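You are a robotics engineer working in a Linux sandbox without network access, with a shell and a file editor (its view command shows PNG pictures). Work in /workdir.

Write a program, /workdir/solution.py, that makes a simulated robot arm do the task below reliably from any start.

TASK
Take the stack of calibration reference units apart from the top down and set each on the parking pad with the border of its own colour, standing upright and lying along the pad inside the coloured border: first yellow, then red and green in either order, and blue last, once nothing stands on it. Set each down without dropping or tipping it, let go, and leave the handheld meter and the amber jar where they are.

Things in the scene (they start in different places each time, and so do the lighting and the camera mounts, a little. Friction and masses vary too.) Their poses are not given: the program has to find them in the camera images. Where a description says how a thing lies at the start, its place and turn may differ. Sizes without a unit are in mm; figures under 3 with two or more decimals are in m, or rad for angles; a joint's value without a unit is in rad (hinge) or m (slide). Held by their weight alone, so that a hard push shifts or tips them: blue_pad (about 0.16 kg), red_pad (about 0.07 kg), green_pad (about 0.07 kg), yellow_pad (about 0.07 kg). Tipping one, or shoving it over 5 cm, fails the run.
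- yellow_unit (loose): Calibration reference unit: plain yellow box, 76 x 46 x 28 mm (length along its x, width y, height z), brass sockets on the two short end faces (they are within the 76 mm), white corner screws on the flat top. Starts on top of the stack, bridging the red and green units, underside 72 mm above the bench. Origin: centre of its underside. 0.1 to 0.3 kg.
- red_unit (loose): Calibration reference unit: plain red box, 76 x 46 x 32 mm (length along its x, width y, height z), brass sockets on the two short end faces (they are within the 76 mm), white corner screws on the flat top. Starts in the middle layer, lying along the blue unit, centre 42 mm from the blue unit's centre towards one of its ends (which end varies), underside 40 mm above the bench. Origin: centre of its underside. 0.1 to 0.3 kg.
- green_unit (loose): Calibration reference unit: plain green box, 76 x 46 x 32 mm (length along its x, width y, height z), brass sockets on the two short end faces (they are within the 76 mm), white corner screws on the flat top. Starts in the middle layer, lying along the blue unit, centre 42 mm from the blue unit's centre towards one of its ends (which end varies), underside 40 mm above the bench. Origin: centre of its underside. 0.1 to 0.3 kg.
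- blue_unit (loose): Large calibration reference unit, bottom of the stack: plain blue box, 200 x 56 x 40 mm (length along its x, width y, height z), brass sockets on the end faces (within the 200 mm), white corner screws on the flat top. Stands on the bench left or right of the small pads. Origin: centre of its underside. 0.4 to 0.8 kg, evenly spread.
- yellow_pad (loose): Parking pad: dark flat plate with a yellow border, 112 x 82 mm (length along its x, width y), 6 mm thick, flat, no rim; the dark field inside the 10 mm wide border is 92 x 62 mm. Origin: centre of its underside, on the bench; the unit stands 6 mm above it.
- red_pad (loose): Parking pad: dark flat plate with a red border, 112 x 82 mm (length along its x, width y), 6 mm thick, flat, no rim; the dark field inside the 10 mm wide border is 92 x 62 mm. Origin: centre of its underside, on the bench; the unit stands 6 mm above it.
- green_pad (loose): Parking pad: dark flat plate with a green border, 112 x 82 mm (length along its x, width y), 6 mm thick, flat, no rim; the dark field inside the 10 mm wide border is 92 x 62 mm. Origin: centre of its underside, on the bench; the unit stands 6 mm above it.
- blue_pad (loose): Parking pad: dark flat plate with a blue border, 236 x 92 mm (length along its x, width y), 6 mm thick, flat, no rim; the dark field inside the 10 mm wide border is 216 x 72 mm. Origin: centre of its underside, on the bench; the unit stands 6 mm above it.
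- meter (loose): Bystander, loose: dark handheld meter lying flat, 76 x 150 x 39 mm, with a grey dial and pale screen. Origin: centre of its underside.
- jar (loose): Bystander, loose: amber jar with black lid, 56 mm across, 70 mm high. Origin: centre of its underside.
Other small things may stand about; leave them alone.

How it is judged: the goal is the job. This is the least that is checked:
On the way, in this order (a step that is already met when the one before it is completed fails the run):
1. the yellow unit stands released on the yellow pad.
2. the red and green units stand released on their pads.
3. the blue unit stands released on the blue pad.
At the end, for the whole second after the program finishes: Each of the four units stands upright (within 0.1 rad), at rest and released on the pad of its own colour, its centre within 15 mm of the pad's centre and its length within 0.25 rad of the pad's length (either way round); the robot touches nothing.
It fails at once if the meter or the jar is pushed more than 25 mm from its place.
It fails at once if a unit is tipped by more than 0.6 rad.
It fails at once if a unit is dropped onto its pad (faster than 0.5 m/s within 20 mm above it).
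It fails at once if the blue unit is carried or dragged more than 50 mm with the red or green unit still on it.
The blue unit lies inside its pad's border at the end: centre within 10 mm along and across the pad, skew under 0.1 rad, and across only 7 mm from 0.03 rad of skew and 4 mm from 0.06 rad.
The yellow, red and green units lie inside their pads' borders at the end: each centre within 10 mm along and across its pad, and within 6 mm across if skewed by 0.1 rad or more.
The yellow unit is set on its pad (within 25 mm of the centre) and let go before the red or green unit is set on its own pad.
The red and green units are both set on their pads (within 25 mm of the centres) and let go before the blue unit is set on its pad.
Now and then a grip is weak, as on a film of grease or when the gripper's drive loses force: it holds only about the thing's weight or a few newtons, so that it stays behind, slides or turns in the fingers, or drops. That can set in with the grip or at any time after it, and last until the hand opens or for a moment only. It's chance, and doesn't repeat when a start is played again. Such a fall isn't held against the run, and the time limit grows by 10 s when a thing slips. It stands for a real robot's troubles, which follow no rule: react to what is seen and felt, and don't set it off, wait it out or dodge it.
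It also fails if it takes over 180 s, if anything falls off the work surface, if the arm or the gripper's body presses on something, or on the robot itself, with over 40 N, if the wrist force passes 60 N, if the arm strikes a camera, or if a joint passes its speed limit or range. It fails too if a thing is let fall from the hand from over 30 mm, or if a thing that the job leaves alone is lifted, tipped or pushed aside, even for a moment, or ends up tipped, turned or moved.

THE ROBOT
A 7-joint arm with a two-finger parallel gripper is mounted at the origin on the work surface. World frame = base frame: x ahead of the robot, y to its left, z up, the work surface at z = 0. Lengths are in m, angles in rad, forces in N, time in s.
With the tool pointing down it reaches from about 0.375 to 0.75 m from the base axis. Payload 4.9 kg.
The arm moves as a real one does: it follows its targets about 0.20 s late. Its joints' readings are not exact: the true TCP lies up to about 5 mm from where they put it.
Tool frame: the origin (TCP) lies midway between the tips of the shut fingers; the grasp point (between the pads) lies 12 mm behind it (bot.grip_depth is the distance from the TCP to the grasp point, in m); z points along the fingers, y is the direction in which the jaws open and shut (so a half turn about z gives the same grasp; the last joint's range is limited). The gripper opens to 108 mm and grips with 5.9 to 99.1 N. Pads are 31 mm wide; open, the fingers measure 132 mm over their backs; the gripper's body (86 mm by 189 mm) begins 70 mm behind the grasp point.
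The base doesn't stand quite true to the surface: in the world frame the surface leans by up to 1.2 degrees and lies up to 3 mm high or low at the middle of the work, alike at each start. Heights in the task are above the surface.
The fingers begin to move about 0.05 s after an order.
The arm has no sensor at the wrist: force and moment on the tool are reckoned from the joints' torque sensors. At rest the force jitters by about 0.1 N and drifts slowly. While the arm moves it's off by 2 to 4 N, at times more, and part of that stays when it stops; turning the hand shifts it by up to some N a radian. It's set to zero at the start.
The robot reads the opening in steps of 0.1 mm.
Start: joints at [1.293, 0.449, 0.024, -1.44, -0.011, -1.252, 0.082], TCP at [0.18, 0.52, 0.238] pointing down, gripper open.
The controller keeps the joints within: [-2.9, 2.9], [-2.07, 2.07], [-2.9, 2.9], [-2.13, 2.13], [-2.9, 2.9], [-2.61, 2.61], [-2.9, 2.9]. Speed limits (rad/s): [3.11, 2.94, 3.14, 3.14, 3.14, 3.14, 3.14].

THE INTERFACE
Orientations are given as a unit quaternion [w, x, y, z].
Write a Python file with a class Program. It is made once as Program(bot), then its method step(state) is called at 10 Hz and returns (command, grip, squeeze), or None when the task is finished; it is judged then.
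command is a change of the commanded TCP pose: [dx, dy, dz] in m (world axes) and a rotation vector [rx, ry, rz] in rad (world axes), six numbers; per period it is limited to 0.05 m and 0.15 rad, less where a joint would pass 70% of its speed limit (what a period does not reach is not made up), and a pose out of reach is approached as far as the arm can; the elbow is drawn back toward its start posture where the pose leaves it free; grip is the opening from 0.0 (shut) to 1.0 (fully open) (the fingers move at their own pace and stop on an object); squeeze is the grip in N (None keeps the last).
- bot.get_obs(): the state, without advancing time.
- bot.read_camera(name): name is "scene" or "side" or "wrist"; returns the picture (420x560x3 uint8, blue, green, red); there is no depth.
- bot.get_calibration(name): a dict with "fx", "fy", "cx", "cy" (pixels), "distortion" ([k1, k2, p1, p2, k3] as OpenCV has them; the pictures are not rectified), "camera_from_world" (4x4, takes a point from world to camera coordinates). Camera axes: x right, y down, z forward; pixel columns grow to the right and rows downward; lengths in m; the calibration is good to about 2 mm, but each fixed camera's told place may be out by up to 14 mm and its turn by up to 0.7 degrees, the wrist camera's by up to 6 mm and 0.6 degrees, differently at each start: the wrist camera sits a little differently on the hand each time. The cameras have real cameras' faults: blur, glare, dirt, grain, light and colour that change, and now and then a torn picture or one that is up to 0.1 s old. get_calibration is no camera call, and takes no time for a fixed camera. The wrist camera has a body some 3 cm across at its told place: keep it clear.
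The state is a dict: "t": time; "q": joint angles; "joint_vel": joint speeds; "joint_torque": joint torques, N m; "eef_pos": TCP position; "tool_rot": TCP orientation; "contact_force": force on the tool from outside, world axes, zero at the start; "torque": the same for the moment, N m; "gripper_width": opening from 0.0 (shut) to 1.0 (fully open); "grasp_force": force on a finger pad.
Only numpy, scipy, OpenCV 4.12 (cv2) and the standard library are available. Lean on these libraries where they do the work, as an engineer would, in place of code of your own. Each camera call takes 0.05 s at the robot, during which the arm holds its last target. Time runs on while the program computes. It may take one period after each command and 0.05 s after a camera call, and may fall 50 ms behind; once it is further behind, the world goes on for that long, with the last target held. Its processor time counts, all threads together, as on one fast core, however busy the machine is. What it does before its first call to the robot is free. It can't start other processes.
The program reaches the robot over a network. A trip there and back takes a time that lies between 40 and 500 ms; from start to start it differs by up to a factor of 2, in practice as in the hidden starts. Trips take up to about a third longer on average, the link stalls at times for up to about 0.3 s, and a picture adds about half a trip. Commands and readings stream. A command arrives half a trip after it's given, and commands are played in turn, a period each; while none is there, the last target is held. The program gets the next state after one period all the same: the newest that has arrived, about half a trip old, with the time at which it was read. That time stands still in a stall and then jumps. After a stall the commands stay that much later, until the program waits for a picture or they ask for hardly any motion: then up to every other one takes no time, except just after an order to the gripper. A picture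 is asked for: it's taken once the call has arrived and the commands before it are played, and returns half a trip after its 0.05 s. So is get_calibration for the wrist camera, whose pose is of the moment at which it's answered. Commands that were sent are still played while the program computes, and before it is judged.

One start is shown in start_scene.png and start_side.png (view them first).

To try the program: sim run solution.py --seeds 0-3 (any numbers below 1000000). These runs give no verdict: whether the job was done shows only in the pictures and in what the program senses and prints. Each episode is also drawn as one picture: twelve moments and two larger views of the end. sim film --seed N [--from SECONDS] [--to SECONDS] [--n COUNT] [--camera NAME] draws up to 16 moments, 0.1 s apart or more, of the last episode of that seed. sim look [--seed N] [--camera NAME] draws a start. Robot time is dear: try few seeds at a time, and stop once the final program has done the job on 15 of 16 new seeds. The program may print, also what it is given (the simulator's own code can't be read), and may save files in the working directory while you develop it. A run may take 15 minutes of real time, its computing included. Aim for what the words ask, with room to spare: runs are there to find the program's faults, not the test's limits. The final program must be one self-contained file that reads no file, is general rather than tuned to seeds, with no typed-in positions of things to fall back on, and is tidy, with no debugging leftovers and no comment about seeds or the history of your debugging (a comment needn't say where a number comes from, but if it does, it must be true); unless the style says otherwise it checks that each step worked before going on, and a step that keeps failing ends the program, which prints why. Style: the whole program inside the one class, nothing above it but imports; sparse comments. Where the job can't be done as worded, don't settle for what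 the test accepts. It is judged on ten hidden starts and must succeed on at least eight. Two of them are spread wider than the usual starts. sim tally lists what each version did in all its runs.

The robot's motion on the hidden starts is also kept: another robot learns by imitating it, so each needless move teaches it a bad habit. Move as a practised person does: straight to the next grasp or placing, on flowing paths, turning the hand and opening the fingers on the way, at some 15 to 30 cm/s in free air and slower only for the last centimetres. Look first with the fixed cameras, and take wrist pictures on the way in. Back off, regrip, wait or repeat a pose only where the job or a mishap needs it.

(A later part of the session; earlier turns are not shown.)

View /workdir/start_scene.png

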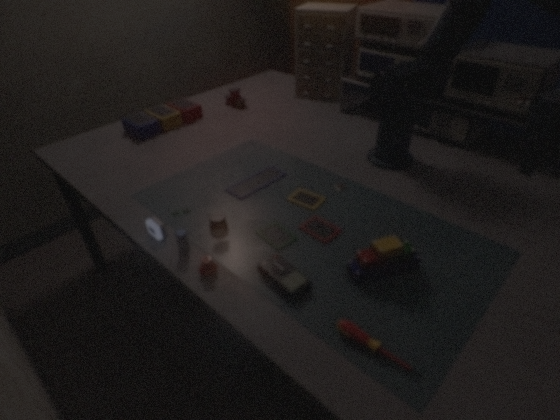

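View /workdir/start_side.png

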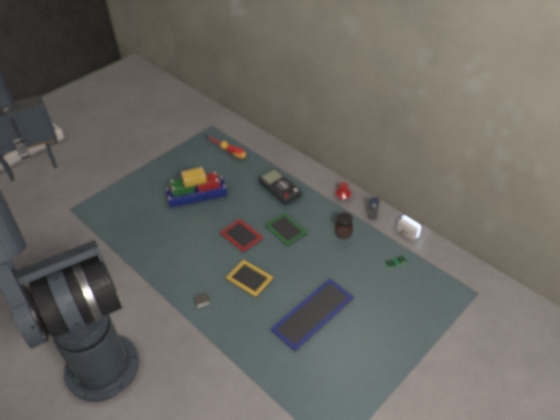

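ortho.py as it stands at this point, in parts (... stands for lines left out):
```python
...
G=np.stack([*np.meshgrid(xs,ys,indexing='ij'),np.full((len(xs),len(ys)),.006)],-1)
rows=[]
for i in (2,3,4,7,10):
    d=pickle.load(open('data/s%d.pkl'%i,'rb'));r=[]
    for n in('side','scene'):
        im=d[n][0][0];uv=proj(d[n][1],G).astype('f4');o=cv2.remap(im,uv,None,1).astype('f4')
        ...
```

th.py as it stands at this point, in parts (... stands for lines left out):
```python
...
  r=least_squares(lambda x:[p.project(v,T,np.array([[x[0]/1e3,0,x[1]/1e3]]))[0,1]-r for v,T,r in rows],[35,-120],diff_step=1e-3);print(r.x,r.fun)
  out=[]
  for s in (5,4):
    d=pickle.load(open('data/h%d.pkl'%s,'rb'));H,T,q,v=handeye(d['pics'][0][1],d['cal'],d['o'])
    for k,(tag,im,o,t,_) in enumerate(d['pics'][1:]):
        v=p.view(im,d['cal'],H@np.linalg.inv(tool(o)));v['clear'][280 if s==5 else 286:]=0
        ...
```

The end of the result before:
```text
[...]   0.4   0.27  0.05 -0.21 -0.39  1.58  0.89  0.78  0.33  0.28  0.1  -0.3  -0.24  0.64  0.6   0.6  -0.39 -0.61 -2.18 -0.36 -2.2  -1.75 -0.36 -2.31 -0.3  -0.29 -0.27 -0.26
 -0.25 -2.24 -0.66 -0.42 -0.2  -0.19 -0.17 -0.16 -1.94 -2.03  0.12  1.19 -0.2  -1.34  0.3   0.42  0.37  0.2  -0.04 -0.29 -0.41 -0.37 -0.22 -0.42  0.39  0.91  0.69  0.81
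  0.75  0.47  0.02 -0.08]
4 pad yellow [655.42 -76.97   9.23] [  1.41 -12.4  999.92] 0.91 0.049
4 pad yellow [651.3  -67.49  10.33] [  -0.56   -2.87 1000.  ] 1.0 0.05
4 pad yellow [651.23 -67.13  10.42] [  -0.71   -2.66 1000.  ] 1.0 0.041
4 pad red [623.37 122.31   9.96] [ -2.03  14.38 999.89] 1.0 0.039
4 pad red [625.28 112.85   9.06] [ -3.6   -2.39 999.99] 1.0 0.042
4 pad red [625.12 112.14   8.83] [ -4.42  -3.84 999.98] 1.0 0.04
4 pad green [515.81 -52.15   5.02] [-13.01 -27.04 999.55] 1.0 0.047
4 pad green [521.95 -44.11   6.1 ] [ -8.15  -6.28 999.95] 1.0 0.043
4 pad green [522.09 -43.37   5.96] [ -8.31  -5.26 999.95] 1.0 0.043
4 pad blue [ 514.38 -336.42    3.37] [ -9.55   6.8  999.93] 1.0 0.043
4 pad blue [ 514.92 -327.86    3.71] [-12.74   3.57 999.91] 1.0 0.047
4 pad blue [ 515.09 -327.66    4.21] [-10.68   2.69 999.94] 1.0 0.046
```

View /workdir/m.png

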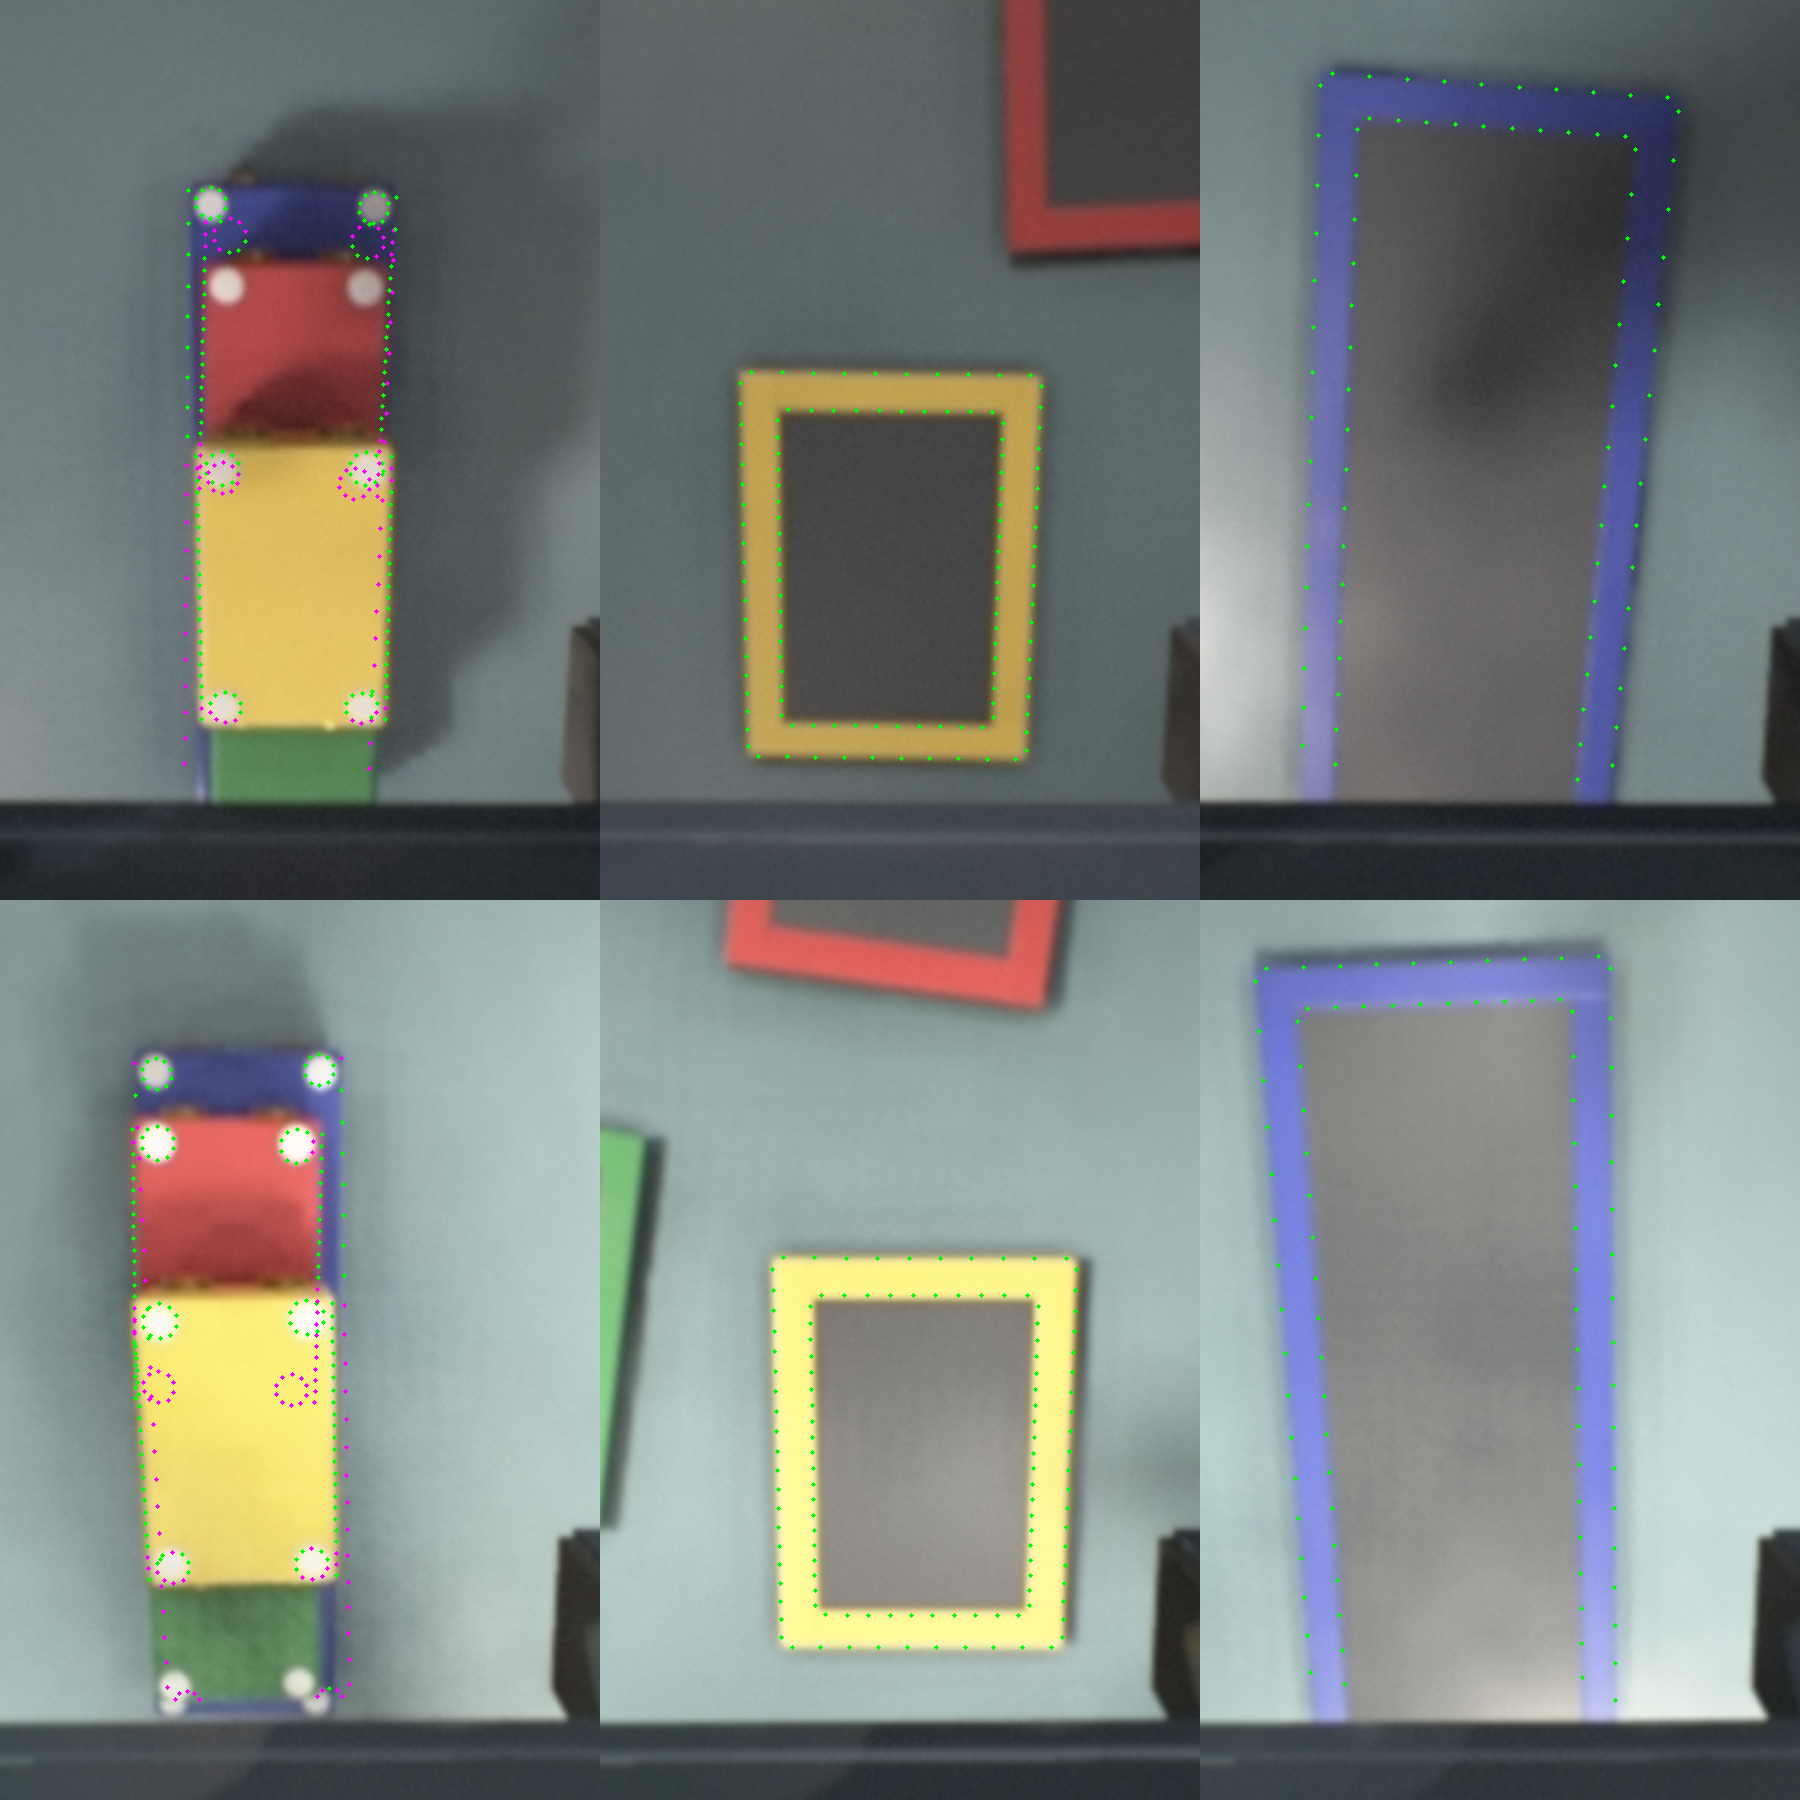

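```bash
cd /workdir; cat > solution.py <<'E'
import itertools

import cv2
import numpy as np
from scipy.optimize import least_squares
from scipy.spatial.transform import Rotation as Rot
from scipy.stats import qmc


class Program:
    """Unstacks the calibration units onto their pads. Poses are 4x4; a pad's origin is on its top."""

    UNIT = {'yellow': (.076, .046, .028), 'red': (.076, .046, .032),
            'green': (.076, .046, .032), 'blue': (.200, .056, .040)}
    IN_STACK = {'blue': (0, 0, 0), 'red': (.042, 0, .040), 'green': (-.042, 0, .040), 'yellow': (0, 0, .072)}
    PAD = {'yellow': (.112, .082), 'red': (.112, .082), 'green': (.112, .082), 'blue': (.236, .092)}
    PAD_TOP, BORDER = .006, .010
    SCREW_INSET, SCREW_RADIUS = (.0075, .0058), .0043
    HUE = {'red': -.1, 'yellow': .85, 'green': 2.0, 'blue': -2.2}
    CELL, GRID_ORIGIN, GRID_SIZE = .005, (.15, -.65), (150, 260)

    STROKE, FINGER_BACK = .108, .012
    TIP_HEIGHT = {'yellow': .008, 'red': .009, 'green': .009, 'blue': .011}
    SQUEEZE = {'yellow': 20., 'red': 20., 'green': 20., 'blue': 35.}
    CARRY_HEIGHT, INNER_REACH, MAX_TWIST = .10, .40, 2.4
    FAST, LIFT, SLOW, TOUCH, TURN = .28, .18, .08, .025, 1.1
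    GOOD_FIT = .6

    def __init__(self, bot):
        self.bot = bot
        self.spread = qmc.Sobol(6, scramble=False).random_base2(11) * 2 - 1
        self.flip = self.pose(rotvec=(0, 0, np.pi))
        self.state = bot.get_obs()
        self.trail = [self.coords(self.tool())] * 3
        self.opening, self.squeeze = self.STROKE, 20.
        self.units, self.pads, self.held = {}, {}, None
        self.unmeasured, self.fallen, self.doubtful = set(), set(), set()
        self.job = self.run()

    def step(self, state):
        self.state = state
        try:
            command = next(self.job, None)
        except RuntimeError as error:
            print('Stopped:', error)
            return None
        return None if command is None else (command, self.opening / self.STROKE, self.squeeze)

    # The job

    def run(self):
        self.calibrate_wrist()
        self.survey()
        yield from self.park('yellow')
        middle = sorted(('red', 'green'), key=lambda c: self.distance(self.units[c], self.tool()))
        for colour in (*middle, 'blue'):
            yield from self.park(colour)
        while self.doubtful:
            yield from self.park(self.doubtful.pop())
        yield from self.move([(self.raised(self.trail[-1], .08), self.LIFT)])
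        print('All four units are parked.')

    def park(self, colour):
        for _ in range(5):
            if not (yield from self.approach(colour)):
                continue
            if self.seated(colour):
                return
            if (yield from self.grasp(colour)) and (yield from self.carry(colour)) \
                    and (yield from self.set_down(colour)) and (yield from self.release(colour)):
                return
        raise RuntimeError(f'the {colour} unit is not on its pad after five tries')

    def approach(self, colour):
        """Bring the open hand over a unit and measure it."""
        if colour in self.fallen and not (yield from self.recover(colour)):
            return False
        _, width, height = self.UNIT[colour]
        unit = self.facing(self.units[colour])
        hover = self.raised(self.coords(unit @ self.grip(colour)), height - self.TIP_HEIGHT[colour] + .04)
        yield from self.move(self.route(hover, self.CARRY_HEIGHT), opening=width + .028)
        tilt = .15 if colour in self.fallen else .002
        for _ in range(2):
            view = self.look()
            found, quality = self.fit_unit(view, colour, unit, (.022, .022, .008, tilt, tilt, .16))
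            if quality > self.GOOD_FIT:
                self.update(self.units, colour, found)
                self.fallen.discard(colour)
                if self.distance(found, self.pads[colour]) < .03:
                    self.measure_pad(view, colour, found)
                return True
        print(f'The {colour} unit is not where it was expected.')
        self.fallen.add(colour)
        return False

    def grasp(self, colour):
        target = self.coords(self.units[colour] @ self.grip(colour))
        above = self.raised(target, self.UNIT[colour][2] - self.TIP_HEIGHT[colour])
        rest = self.state['contact_force']
        if not (yield from self.move([(above, .12), (target, self.SLOW)], abort=lambda: self.push(rest) > 15)):
            print(f'The fingers met something beside the {colour} unit.')
            self.fallen.add(colour)
            return False
        self.opening, self.squeeze = 0., self.SQUEEZE[colour]
        widths = [self.width()]
        for _ in range(25):
            yield np.zeros(6)
            widths.append(self.width())
            if abs(widths[-1] - self.UNIT[colour][1]) < .004 and widths[-2] - widths[-1] < .003 \
                    and self.state['grasp_force'] > 0:
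                self.held = np.linalg.inv(self.grip(colour))
                return True
        print(f'The grasp of the {colour} unit failed.')
        yield from self.let_go(colour)
        self.fallen.add(colour)
        return False

    def carry(self, colour):
        self.pads[colour] = self.facing(self.pads[colour])
        # The fingertips stop higher than the unit's top would be if it fell onto the pad.
        gap = self.UNIT[colour][2] - self.TIP_HEIGHT[colour] + .004
        hover = self.raised(self.coords(self.pads[colour] @ np.linalg.inv(self.held)), gap)
        yield from self.move(self.route(hover, self.CARRY_HEIGHT + self.TIP_HEIGHT[colour]), abort=lambda: self.lost(colour))
        for _ in range(3):
            if self.lost(colour):
                break
            view = self.look()
            unit, quality = self.fit_unit(view, colour, view['tool'] @ self.held, (.012, .001, .012, .004, .25, .01))
            if quality > self.GOOD_FIT and self.measure_pad(view, colour, unit) and not self.lost(colour):
                self.held = np.linalg.solve(view['tool'], unit)
                return True
        if not self.lost(colour):
            raise RuntimeError(f'cannot see the {colour} unit over its pad')
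        yield from self.note_fall(colour)
        return False

    def set_down(self, colour):
        target = self.raised(self.coords(self.pads[colour] @ np.linalg.inv(self.held)), -.001)
        rest = self.state['contact_force']
        legs = [(self.raised(target, .006), self.SLOW), (target, self.TOUCH)]
        for _ in range(8):
            yield from self.move(legs, abort=lambda: self.lost(colour) or self.push(rest) > 12)
            yield from self.settle(until=lambda: self.lost(colour) or self.push(rest) > 3)
            if self.lost(colour):
                yield from self.note_fall(colour)
                return False
            if self.push(rest) > 3:
                return True
            legs = [(self.raised(self.trail[-1], -.0015), self.TOUCH)]
        raise RuntimeError(f'the {colour} unit does not meet its pad')

    def release(self, colour):
        self.opening = self.UNIT[colour][1] + .022
        yield np.zeros(6)
        yield np.zeros(6)
        view = self.look()
        unit, quality = self.fit_unit(view, colour, self.pads[colour], (.015, .008, .003, .002, .002, .08))
        self.units[colour], self.held = unit if quality > self.GOOD_FIT else self.pads[colour], None
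        self.measure_pad(view, colour, self.units[colour])
        yield from self.let_go(colour)
        if quality > self.GOOD_FIT and self.seated(colour):
            return True
        print(f'The {colour} unit is not seen inside its border.')
        return False

    def let_go(self, colour):
        self.opening = self.UNIT[colour][1] + .022
        for _ in range(25):
            if self.width() > self.UNIT[colour][1] + .008:
                return
            yield np.zeros(6)
        raise RuntimeError('the gripper does not open')

    def note_fall(self, colour):
        print(f'The {colour} unit slipped out of the fingers.')
        self.units[colour], self.held = self.lost_at @ self.held, None
        self.fallen.add(colour)
        self.doubtful |= {c for c in self.UNIT if c != colour and self.seated(c)
                          and self.distance(self.units[c], self.units[colour]) < .08 + self.UNIT[colour][0] / 2}
        yield from ()

    def recover(self, colour):
        """Find a unit that may lie anywhere: from above its last known place, else with the fixed cameras."""
        size = self.UNIT[colour]
        above = np.r_[self.units[colour][:2, 3], .20, np.pi, 0, self.trail[-1][5]]
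        yield from self.move(self.route(above, self.CARRY_HEIGHT), opening=self.STROKE)
        view = self.look()
        fits = []
        for support in (0, .035, .07):
            top, _ = self.search([self.flatten(view, support + size[2])], colour, size)
            unit = self.facing(top @ self.pose((0, 0, -size[2])))
            for span in ((.015, .012, .02, .2, .3, .15), (.005, .005, .01, .15, .15, .05)):
                unit, quality = self.fit_unit(view, colour, unit, span)
            fits.append((quality, unit))
        quality, self.units[colour] = max(fits, key=lambda f: f[0])
        if quality > self.GOOD_FIT:
            return True
        self.units[colour], _ = self.search([self.flatten(v, size[2]) for v in self.fixed_views()], colour, size)
        return False

    def seated(self, colour):
        if colour in self.unmeasured:
            return False
        base = self.box(self.UNIT[colour])[::2]
        T = np.linalg.solve(self.pads[colour], self.units[colour])
        limit = np.r_[np.array(self.PAD[colour]) / 2 - self.BORDER - .002, .006]
        return bool((abs(base @ T[:3, :3].T + T[:3, 3]) < limit).all())

    # Motion: commanded poses are x, y, z, roll, pitch, yaw

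    def route(self, goal, height):
        """Up to a safe height, across (clear of the base), and straight down to the goal."""
        here = self.trail[-1]
        if np.linalg.norm((goal - here)[:2]) < .02 and abs(goal[5] - here[5]) < .3:
            return [(goal, self.SLOW * 1.5)]
        start = self.raised(here, max(height - here[2], 0))
        end = self.raised(goal, max(height - goal[2], .025))
        run = end - start
        nearest = start + run * np.clip(-start[:2] @ run[:2] / (run[:2] @ run[:2] + 1e-9), .2, .8)
        nearest[:2] *= max(1, self.INNER_REACH / np.linalg.norm(nearest[:2]))
        return [(start, self.LIFT), (nearest, self.FAST), (end, self.FAST),
                (self.raised(goal, .02), self.LIFT), (goal, self.SLOW)]

    def move(self, legs, opening=None, abort=lambda: False):
        """Follow (pose, speed) legs with rounded corners; False if cut short by abort."""
        points, times = [self.trail[-1]], [0.]
        for point, speed in legs:
            d = point - points[-1]
            times.append(times[-1] + max(np.linalg.norm(d[:3]) / speed, np.linalg.norm(d[3:]) / self.TURN, 1e-6))
            points.append(point)
        ticks = np.linspace(0, times[-1], max(round(times[-1] * 10), 1) + 1)
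        window = np.hanning(7)[1:-1] / 3
        steps = np.column_stack([np.convolve(np.diff(np.interp(ticks, times, p)), window) for p in np.transpose(points)])
        for i, step in enumerate(steps):
            if abort():
                last = self.trail[-1] - self.trail[-2]
                yield from self.brake(last)
                return False
            if opening is not None and i >= min(8, len(steps) // 2):
                self.opening = opening
            yield self.advance(step)
        return True

    def brake(self, last):
        if last[2] < -.0005:
            yield self.advance(self.raised(np.zeros(6), min(self.state['eef_pos'][2] - self.trail[-1][2], .02)))
        else:
            for share in (.7, .4, .15):
                yield self.advance(last * share)

    def advance(self, step):
        old, new = self.trail[-1], self.trail[-1] + step
        self.trail = self.trail[1:] + [new]
        return np.r_[step[:3], (Rot.from_euler('xyz', new[3:]) * Rot.from_euler('xyz', old[3:]).inv()).as_rotvec()]

    def settle(self, until):
        end = self.state['t'] + .8
        while self.state['t'] < end and not until():
            yield self.advance(np.zeros(6))

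    def facing(self, T):
        """T or T half turned, whichever the hand lines up with sooner within the wrist's range."""
        def cost(option):
            yaw = self.coords(option)[5]
            return abs(yaw - self.trail[-1][5]) + 10 * (abs(yaw - np.arctan2(T[1, 3], T[0, 3])) > self.MAX_TWIST)
        return min((T, T @ self.flip), key=cost)

    def grip(self, colour):
        return self.pose((0, 0, self.TIP_HEIGHT[colour]), (np.pi, 0, 0))

    def tool(self):
        return self.pose(self.state['eef_pos'], Rot.from_quat(self.state['tool_rot'], scalar_first=True).as_rotvec())

    def width(self):
        return self.state['gripper_width'] * self.STROKE

    def push(self, rest):
        return self.state['contact_force'][2] - rest[2]

    def lost(self, colour):
        if self.width() > self.UNIT[colour][1] - .005:
            self.lost_at = self.tool()
            return False
        return True

    # Geometry

    @staticmethod
    def pose(p=(0, 0, 0), rotvec=(0, 0, 0)):
        T = np.zeros(np.shape(p)[:-1] + (4, 4))
        T[..., :3, :3], T[..., :3, 3], T[..., 3, 3] = Rot.from_rotvec(rotvec).as_matrix(), p, 1
        return T

    @staticmethod
    def coords(T):
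        roll, pitch, yaw = Rot.from_matrix(T[:3, :3]).as_euler('xyz')
        bearing = np.arctan2(T[1, 3], T[0, 3])
        return np.r_[T[:3, 3], roll % (2 * np.pi), pitch, bearing + (yaw - bearing + np.pi) % (2 * np.pi) - np.pi]

    @staticmethod
    def raised(coords, dz):
        return coords + (0, 0, dz, 0, 0, 0)

    @staticmethod
    def distance(A, B):
        return np.linalg.norm(A[:2, 3] - B[:2, 3])

    @staticmethod
    def box(size):
        return np.array(list(itertools.product((-.5, .5), (-.5, .5), (0, 1)))) * size

    @staticmethod
    def project(view, T, points):
        M = (view['P'] @ T).astype('f4')
        x = M[..., :3] @ points.T.astype('f4') + M[..., 3:]
        return np.ascontiguousarray((x[..., :2, :] / x[..., 2:, :]).swapaxes(-1, -2))

    def paint(self, canvas, view, T, points, value):
        cv2.fillConvexPoly(canvas, cv2.convexHull((self.project(view, T, points) * 16).astype('i4')), value, shift=4)

    # Cameras

    def view(self, img, cal, camera_from_world):
        K = np.array([[cal['fx'], 0, cal['cx']], [0, cal['fy'], cal['cy']], [0, 0, 1]])
        return {'img': cv2.undistort(img, K, np.asarray(cal['distortion'])), 'P': K @ camera_from_world[:3],
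                'eye': np.linalg.inv(camera_from_world)[:, 3], 'clear': np.ones(img.shape[:2], 'u1')}

    def fixed_views(self):
        shots = [(self.bot.read_camera(name), self.bot.get_calibration(name)) for name in ('side', 'scene')]
        return [self.view(img, cal, cal['camera_from_world']) for img, cal in shots]

    def calibrate_wrist(self):
        """Correct the wrist camera's told mount by the open fingers' outline."""
        self.wrist_cal = self.bot.get_calibration('wrist')
        told = self.wrist_cal['camera_from_world'] @ self.tool()
        for _ in range(4):
            view = self.view(self.bot.read_camera('wrist'), self.wrist_cal, told)
            dark = -view['img'].mean(2, dtype='f4')
            shift, quality = self.fit(view, [dark], self.finger_edges(), np.eye(4), (.010, .008, .008, .001, .001, .012))
            if quality > self.GOOD_FIT:
                self.camera_from_tool = told @ shift
                return
        raise RuntimeError('the wrist camera does not show the fingers')

    def look(self):
        """A wrist picture, with the hand masked out."""
        img = self.bot.read_camera('wrist')
        self.state = self.bot.get_obs()
        # The picture shows the arm two commands back; by the reading it has made up most of that.
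        lag = self.trail[0] - self.trail[-1]
        now = self.coords(self.tool())
        self.trail = [now - .2 * lag] * 3
        then = now + .8 * lag
        tool = self.pose(then[:3], Rot.from_euler('xyz', then[3:]).as_rotvec())
        view = self.view(img, self.wrist_cal, self.camera_from_tool @ np.linalg.inv(tool))
        view['tool'] = tool
        self.paint(view['clear'], view, tool, self.box((.1, .3, -.01)) + (-.027, 0, -.080), 0)
        inner, outer = sorted((self.width() / 2, max(self.width(), self.opening) / 2 + self.FINGER_BACK))
        inner -= .006 * (self.opening > 0)
        for side in (-1, 1):
            finger = self.box((.034, outer - inner, -.08)) + (0, side * (inner + outer) / 2, .001)
            slide = self.box((.040, .1, -.02)) + (0, side * (outer + .05), -.066)
            for part in (finger, slide):
                self.paint(view['clear'], view, tool, part, 0)
        return view

    # Search by colour on a horizontal plane

    def survey(self):
        for _ in range(3):
            views = self.fixed_views()
            stack, score = self.find_stack([self.flatten(v, .06) for v in views])
            self.units = {c: stack @ self.pose(p) for c, p in self.IN_STACK.items()}
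            for view, (colour, unit) in itertools.product(views, self.units.items()):
                self.paint(view['clear'], view, unit, self.box(self.UNIT[colour]), 0)
            flats = [self.flatten(v, self.PAD_TOP) for v in views]
            found = {c: self.search(flats, c, size, self.BORDER) for c, size in self.PAD.items()}
            self.pads = {c: pose for c, (pose, _) in found.items()}
            if score > .35 and min(s for _, s in found.values()) > .15:
                self.unmeasured = set(self.PAD)
                return
        raise RuntimeError('the fixed cameras do not show the stack and all four pads')

    def flatten(self, view, z):
        """How strongly each cell of the plane at height z shows each colour."""
        cells = np.array([[self.CELL, 0, self.GRID_ORIGIN[0]], [0, self.CELL, self.GRID_ORIGIN[1]], [0, 0, z], [0, 0, 1]])
        H = view['P'] @ cells

        def warp(img, **options):
            return cv2.warpPerspective(img, H, self.GRID_SIZE, flags=cv2.INTER_LINEAR | cv2.WARP_INVERSE_MAP, **options)

        img = warp(cv2.GaussianBlur(view['img'], (0, 0), .7).astype('f4'), borderMode=cv2.BORDER_REPLICATE)
        b, g, r = cv2.split(np.log(img + 12))
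        chroma = [.816 * (r - (g + b) / 2), .707 * (g - b)]
        chroma = [c - (cv2.medianBlur(np.clip(c * 200 + 128, 0, 255).astype('u1'), 41) - np.float32(128)) / 200 for c in chroma]
        strength, hue = cv2.cartToPolar(*chroma)
        strength = np.tanh(strength / .5) * warp(view['clear'])
        return {'P': np.linalg.solve(H, view['P']), 'eye': view['eye'], 'cells': cells,
                **{c: strength * np.exp(6 * (np.cos(hue - h) - 1)) for c, h in self.HUE.items()}}

    def search(self, flats, colour, size, border=None):
        """The pose of the best matching rectangle, solid or a border, and its score."""
        n = int(np.hypot(*size[:2]) / 2 / self.CELL) + 3
        Y, X = np.mgrid[-n:n + 1, -n:n + 1] * self.CELL
        maps = [f[colour] for f in flats]
        norms = [np.sqrt(cv2.blur(m * m, X.shape) + .05 ** 2) for m in maps]
        yaws = np.arange(18) * np.pi / 18
        scores = []
        for a in yaws:
            depth = np.minimum(size[0] / 2 - abs(X * np.cos(a) + Y * np.sin(a)), size[1] / 2 - abs(Y * np.cos(a) - X * np.sin(a)))
            shape = np.clip((np.minimum(depth, border - depth) if border else depth) / self.CELL / 2 + .5, 0, 1)
            shape -= cv2.GaussianBlur(shape, (0, 0), 3) if border else shape.mean()
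            shape = (shape / shape.std() / shape.size).astype('f4')
            scores.append([cv2.filter2D(m, -1, shape) / norm for m, norm in zip(maps, norms)])
        yaw, (u, v), score = self.consensus(scores, yaws)
        return self.pose((flats[0]['cells'] @ (u, v, 1))[:3], (0, 0, yaw)), score

    def find_stack(self, flats):
        mix = sum(np.prod([cv2.GaussianBlur(f[c], (0, 0), 7) for c in self.UNIT], 0) ** .25 for f in flats)
        u, v = cv2.minMaxLoc(mix)[3]
        half, play = 36, 12
        centre = (flats[0]['cells'] @ (u, v, 1))[:3] * (1, 1, 0)
        crops = [[cv2.getRectSubPix(f[c], (2 * (half + play) + 1,) * 2, (u, v)) for c in self.UNIT] for f in flats]
        yaws = np.arange(36) * np.pi / 18
        scores = []
        for a in yaws:
            units = {c: self.pose(centre, (0, 0, a)) @ self.pose(p) for c, p in self.IN_STACK.items()}
            scores.append([])
            for flat, maps in zip(flats, crops):
                label = np.zeros(self.GRID_SIZE[::-1], 'u1')
                for c in sorted(units, key=lambda c: (units[c][2, 3], -np.linalg.norm(units[c][:, 3] - flat['eye']))):
                    self.paint(label, flat, units[c], self.box(self.UNIT[c]), list(self.UNIT).index(c) + 1)
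                label = cv2.getRectSubPix(label, (2 * half + 1,) * 2, (u, v))
                scores[-1].append(np.mean([cv2.matchTemplate(m, (label == i + 1).astype('f4'), cv2.TM_CCORR_NORMED)
                                           for i, m in enumerate(maps)], 0))
        yaw, cell, score = self.consensus(scores, yaws)
        return self.pose(centre + np.r_[(cell - play) * self.CELL, 0], (0, 0, yaw)), score

    @staticmethod
    def consensus(scores, yaws):
        """The peak of scores[yaw][camera], letting the cameras disagree by a few cells."""
        scores = np.array(scores)
        joint = np.array([sum(cv2.dilate(m, np.ones((7, 7))) for m in s) for s in scores])
        a, v, u = np.unravel_index((joint + .3 * scores.sum(1)).argmax(), joint.shape)
        low, top, high = joint[[a - 1, a, (a + 1) % len(yaws)], v, u]
        yaw = yaws[a] + yaws[1] * np.clip((high - low) / (4 * top - 2 * high - 2 * low + 1e-9), -.5, .5)
        u0, v0 = max(u - 4, 0), max(v - 4, 0)
        peaks = [cv2.minMaxLoc(m[v0:v + 5, u0:u + 5]) for m in scores[a]]
        cell = np.average([p[3] for p in peaks], 0, [max(p[1], 1e-3) for p in peaks]) + (u0, v0)
        return yaw, cell, top / len(peaks)

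    # Exact poses from edges in the wrist picture

    def update(self, poses, colour, found):
        """Keep a measured pose, and shift what only the fixed cameras have seen by the same error."""
        shift = np.r_[found[:2, 3] - poses[colour][:2, 3], 0, 0]
        if poses is self.pads and colour in self.unmeasured:
            self.unmeasured.remove(colour)
            for other in self.unmeasured:
                self.pads[other][:, 3] += shift
        elif colour == 'yellow' and 'yellow' in self.unmeasured and not self.fallen and poses is self.units:
            for T in (*self.pads.values(), *self.units.values()):
                T[:, 3] += shift
        poses[colour] = found

    def measure_pad(self, view, colour, unit):
        view = dict(view, clear=view['clear'].copy())
        self.paint(view['clear'], view, unit, self.box(self.UNIT[colour]), 0)
        span = (.02, .02, .008, .002, .002, .12) if colour in self.unmeasured else (.012, .012, .004, .002, .002, .06)
        found, quality = self.fit(view, [self.tint(view, colour)], self.pad_edges(colour), self.pads[colour], span)
        if quality > self.GOOD_FIT:
            self.update(self.pads, colour, found)
        return quality > self.GOOD_FIT

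    def fit_unit(self, view, colour, guess, span):
        b, g, r = cv2.split(view['img'])
        white = cv2.min(b, cv2.min(g, r)).astype('f4')
        return self.fit(view, [self.tint(view, colour), white], self.unit_edges(view, colour, guess), guess, span)

    @staticmethod
    def tint(view, colour):
        b, g, r = cv2.split(view['img'].astype('f4'))
        if colour == 'yellow':
            return np.minimum(r, g) - b
        own, *rest = {'red': (r, g, b), 'green': (g, r, b), 'blue': (b, r, g)}[colour]
        return own - np.maximum(*rest)

    @staticmethod
    def line(a, b, outward, n):
        """Edge samples, as rows of point, outward direction, tangent and feature index."""
        tangent = np.subtract(b, a) / np.linalg.norm(np.subtract(b, a))
        return np.c_[np.linspace(a, b, n), np.tile(np.r_[outward, tangent, 0], (n, 1))]

    def pad_edges(self, colour):
        edges = []
        for (inset, out), s in itertools.product(((0, 1), (self.BORDER, -1)), (-1, 1)):
            x, y = np.array(self.PAD[colour]) / 2 - inset
            edges += [self.line((.003 - x, s * y, 0), (x - .003, s * y, 0), (0, s * out, 0), 26),
                      self.line((s * x, .003 - y, 0), (s * x, y - .003, 0), (s * out, 0, 0), 12)]
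        return np.vstack(edges)

    def unit_edges(self, view, colour, T):
        x, y, h = np.array(self.UNIT[colour]) * (.5, .5, 1)
        eye = np.linalg.solve(T, view['eye'])
        angle = np.arange(12) * np.pi / 6
        ring = np.c_[np.cos(angle), np.sin(angle), 0 * angle]
        edges = []
        for s in (-1, 1):
            z = 0 if s * eye[1] > y else h
            edges.append(self.line((.015 - x, s * y, z), (x - .015, s * y, z), (0, s, 0), 20))
            for end in (-1, 1):
                screw = (end * (x - self.SCREW_INSET[0]), s * (y - self.SCREW_INSET[1]), h)
                edges.append(np.c_[screw + self.SCREW_RADIUS * ring, ring, np.cross(ring, (0, 0, 1)), np.ones(12)])
        return np.vstack(edges)

    def finger_edges(self):
        edges = []
        for s in (-1, 1):
            edges += [self.line((.0155, s * .064, -.003), (.0155, s * .0654, -.045), (0, s, 0), 16),
                      self.line((.0155, s * .059, 0), (.0155, s * .063, 0), (1, 0, 0), 8),
                      self.line((.012, s * .054, 0), (-.010, s * .054, 0), (0, -s, 0), 12),
                      self.line((-.0135, s * .054, -.003), (-.0135, s * .054, -.012), (0, -s, 0), 5)]
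        return np.vstack(edges)

    def fit(self, view, features, edges, guess, span):
        """The pose, within about span of guess, that lays the edges where the features fall off outwards.
        Also returns the share of visible edge samples that agree with it."""
        points, span = edges[:, :3], np.array(span)
        own = np.repeat(np.eye(len(features), dtype='f4')[edges[:, 9].astype(int)], 2, 1)
        weight = view['clear'].astype('f4')
        clear = cv2.erode(weight, np.ones((5, 5)), borderValue=0)

        def gradients(blur):
            total = cv2.GaussianBlur(weight, (0, 0), blur) + 1e-3
            smooth = [cv2.GaussianBlur(f * weight, (0, 0), blur) / total for f in features]
            return cv2.merge([cv2.Sobel(s, -1, *d, scale=-blur / 8) * clear for s in smooth for d in ((1, 0), (0, 1))])

        def outline(T):
            px = self.project(view, T, points)
            out, along = (self.project(view, T, points + .001 * edges[:, i:i + 3]) - px for i in (3, 6))
            n = along[:, ::-1] * np.float32((1, -1))
            return px, n * np.sign((n * out).sum(1, keepdims=True)) / (np.linalg.norm(n, axis=1, keepdims=True) + 1e-9)

        def slopes(grad, px, n):
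            return np.einsum('tpk,pk->tp', cv2.remap(grad, px, None, cv2.INTER_LINEAR), np.tile(n, len(features)) * own)

        def varied(T, steps):
            return T @ self.pose(steps[..., :3], steps[..., 3:])

        T = guess
        for blur, steps in ((2.5, self.spread * span), (1.5, self.spread[:512] * span / 4)):
            tries = varied(T, steps)
            slope = slopes(gradients(blur), self.project(view, tries, points), outline(T)[1])
            T = tries[np.sqrt(np.maximum(slope, 0) + 1).sum(1).argmax()]
        grad = gradients(1.)
        for reach in (4, 3, 2):
            px, n = outline(T)
            offsets = np.arange(-reach, reach + .1, .125, dtype='f4')
            slope = slopes(grad, px + offsets[:, None, None] * n, n)
            peak = slope.max(0)
            crest = np.maximum(slope - .6 * peak, 0)
            shift = offsets @ crest / (crest.sum(0) + 1e-9)
            seen = cv2.remap(clear, px[None], None, cv2.INTER_LINEAR)[0] > .99
            found = seen & (peak > 1.5) & (peak > slope[[0, -1]].max(0))
            J = 20 * np.einsum('dpk,pk->pd', self.project(view, varied(T, np.diag(span) / 20), points) - px, n)
            moved = np.linalg.solve(guess, T)
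            prior = np.r_[moved[:3, 3], Rot.from_matrix(moved[:3, :3]).as_rotvec()] / span
            A, b = np.vstack([J[found], 2 * np.eye(6)]), np.r_[shift[found], -2 * prior]
            result = least_squares(lambda x: A @ x - b, np.zeros(6), lambda x: A.copy(), loss='soft_l1', f_scale=.5, max_nfev=8)
            T = varied(T, result.x * span)
        return T, (abs(result.fun[:-6]) < 1).sum() / max(seen.sum(), 30)
E
cat > off.py <<'E'
import pickle,time,sys,numpy as np,cv2
from scipy.spatial.transform import Rotation as Rot
from scipy.optimize import least_squares
np.set_printoptions(precision=2,suppress=True,linewidth=170)
src=open('solution.py').read().replace("        return T, (abs(result.fun","        self.dbg=(px,seen,found,shift-J@result.x,n,edges)\n        return T, (abs(result.fun")
exec(src)
class Bot:
    grip_depth=.0115
    def __init__(s,d): s.d=d
    def get_obs(s): return s.d['obs']
    def read_camera(s,n): return s.d[n][0][0]
    def get_calibration(s,n): return s.d[n][1]
def show(v,dbg,im=None,k=3):
    if im is None:
        im=v['img'].copy();cv2.drawContours(im,cv2.findContours(v['clear'],1,1)[0],-1,(0,200,255));im=cv2.resize(im,None,fx=k,fy=k,interpolation=2)
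    for q,s,f,r in zip(*dbg[:4]):
        if s: cv2.circle(im,tuple(((q+.5)*k-.5).round().astype(int)),max(k-1,1),(0,255,0) if f and abs(r)<1 else (255,0,255),-1)
    return im
E
cat > ts.py <<'E'
from off import *
import glob
out=[]
for f in sys.argv[1:] or ['data/s%d.pkl'%i for i in range(12)]:
    d=pickle.load(open(f,'rb'));p=Program(Bot(d));sc=[]
    c0=p.consensus
    def c(*a):
        r=c0(*a);sc.append(r[2]);return r
    p.consensus=c;t=time.process_time()
    try:p.survey()
    except RuntimeError as e: print(e)
    print(f,np.array(sc[:5]),round(time.process_time()-t,2),p.units['blue'][:2,3])
    v=p.fixed_views()[0];im=v['img'].copy()
    for c,T in p.pads.items(): cv2.polylines(im,[p.project(v,T,p.box([*p.PAD[c],0])[[0,2,6,4]]).round().astype('i4')],1,(255,255,255))
    for (c,T),col in zip(p.units.items(),[(255,0,0),(0,0,255),(0,255,0),(0,255,255)]): cv2.polylines(im,[p.project(v,T,p.box(p.UNIT[c])[[1,3,7,5]]).round().astype('i4')],1,col)
    out.append(im[120:370,120:420])
while len(out)%4: out.append(out[0]*0)
cv2.imwrite('m.png',cv2.resize(np.vstack([np.hstack(out[i:i+4]) for i in range(0,len(out),4)]),None,fx=1.5,fy=1.5))
E
cat > tu.py <<'E'
from off import *
for s in (5,4):
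    d=pickle.load(open('data/h%d.pkl'%s,'rb'));b=Bot(dict(obs=d['o'],wrist=([d['pics'][0][1]],d['cal'])));p=Program(b);p.calibrate_wrist()
    for k in (2,3):
        b.d=dict(obs=d['pics'][k][2],wrist=([d['pics'][k][1]],0));v=p.look();_,q,a=d['T'][0]
        T,ql=p.fit_unit(v,'yellow',p.pose([*q[:2],.072],[0,0,a]),(.022,.022,.008,.002,.002,.16));r=p.dbg[3];e=p.dbg[5]
        print(T[:3,3]*1000,ql,'sides',r[:20].mean(),r[44:64].mean())
        for i in (20,32,64,76): print(np.linalg.lstsq(np.c_[e[i:i+12,3:5],np.ones(12)],r[i:i+12],rcond=None)[0],e[i:i+12,:2].mean(0)*1000)
cv2.imwrite('m2.png',show(v,p.dbg))
E
OMP_NUM_THREADS=1 python3 ts.py; python3 tu.py
```

View /workdir/m.png

View /workdir/m2.png

```text
data/s0.pkl [0.67 0.37 0.38 0.54 0.57] 0.91 [0.61 0.14]
data/s1.pkl [0.78 0.44 0.39 0.53 0.5 ] 0.78 [ 0.56 -0.21]
data/s2.pkl [0.81 0.42 0.46 0.53 0.44] 0.85 [0.51 0.37]
data/s3.pkl [0.79 0.44 0.43 0.44 0.43] 0.86 [ 0.41 -0.23]
data/s4.pkl [0.72 0.42 0.44 0.49 0.44] 0.89 [0.44 0.37]
data/s5.pkl [0.81 0.41 0.4  0.53 0.52] 0.76 [ 0.57 -0.32]
data/s6.pkl [0.81 0.41 0.39 0.52 0.44] 0.76 [0.59 0.34]
data/s7.pkl [0.65 0.44 0.46 0.54 0.52] 0.85 [ 0.56 -0.15]
data/s8.pkl [0.75 0.46 0.43 0.51 0.31] 0.87 [0.5  0.29]
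data/s9.pkl [0.77 0.42 0.39 0.57 0.52] 0.78 [ 0.58 -0.26]
data/s10.pkl [0.77 0.43 0.44 0.46 0.44] 0.77 [0.51 0.33]
data/s11.pkl [0.53 0.43 0.43 0.4  0.37] 0.82 [0.61 0.17]
[ 564.53 -313.6    63.72] 0.9772727272727273 sides 0.11143705384134099 0.14776883696071783
[ 0.47 -0.33 -0.1 ] [-30.5 -17.2]
[-0.32 -0.46  0.07] [ 30.5 -17.2]
[ 0.4   0.43 -0.19] [-30.5  17.2]
[-0.57  0.34 -0.33] [30.5 17.2]
[ 564.78 -313.07   64.74] 0.9772727272727273 sides 0.131794670479426 0.1419347547250485
[ 0.54 -0.36 -0.12] [-30.5 -17.2]
[-0.37 -0.48  0.08] [ 30.5 -17.2]
[ 0.48  0.67 -0.1 ] [-30.5  17.2]
[-0.59  0.35 -0.25] [30.5 17.2]
[467.18 367.49  68.15] 0.9886363636363636 sides 0.32997824061280134 0.26776707860716653
[ 0.74 -0.23 -0.02] [-30.5 -17.2]
[-0.73 -0.14  0.07] [ 30.5 -17.2]
[0.72 0.3  0.05] [-30.5  17.2]
[-0.48  0.23  0.02] [30.5 17.2]
[466.82 367.86  68.51] 0.9886363636363636 sides 0.30552122578318597 0.27564855108210046
[ 0.64 -0.26  0.01] [-30.5 -17.2]
[-0.75 -0.16  0.02] [ 30.5 -17.2]
[ 0.78  0.25 -0.02] [-30.5  17.2]
[-0.46  0.29  0.04] [30.5 17.2]
```

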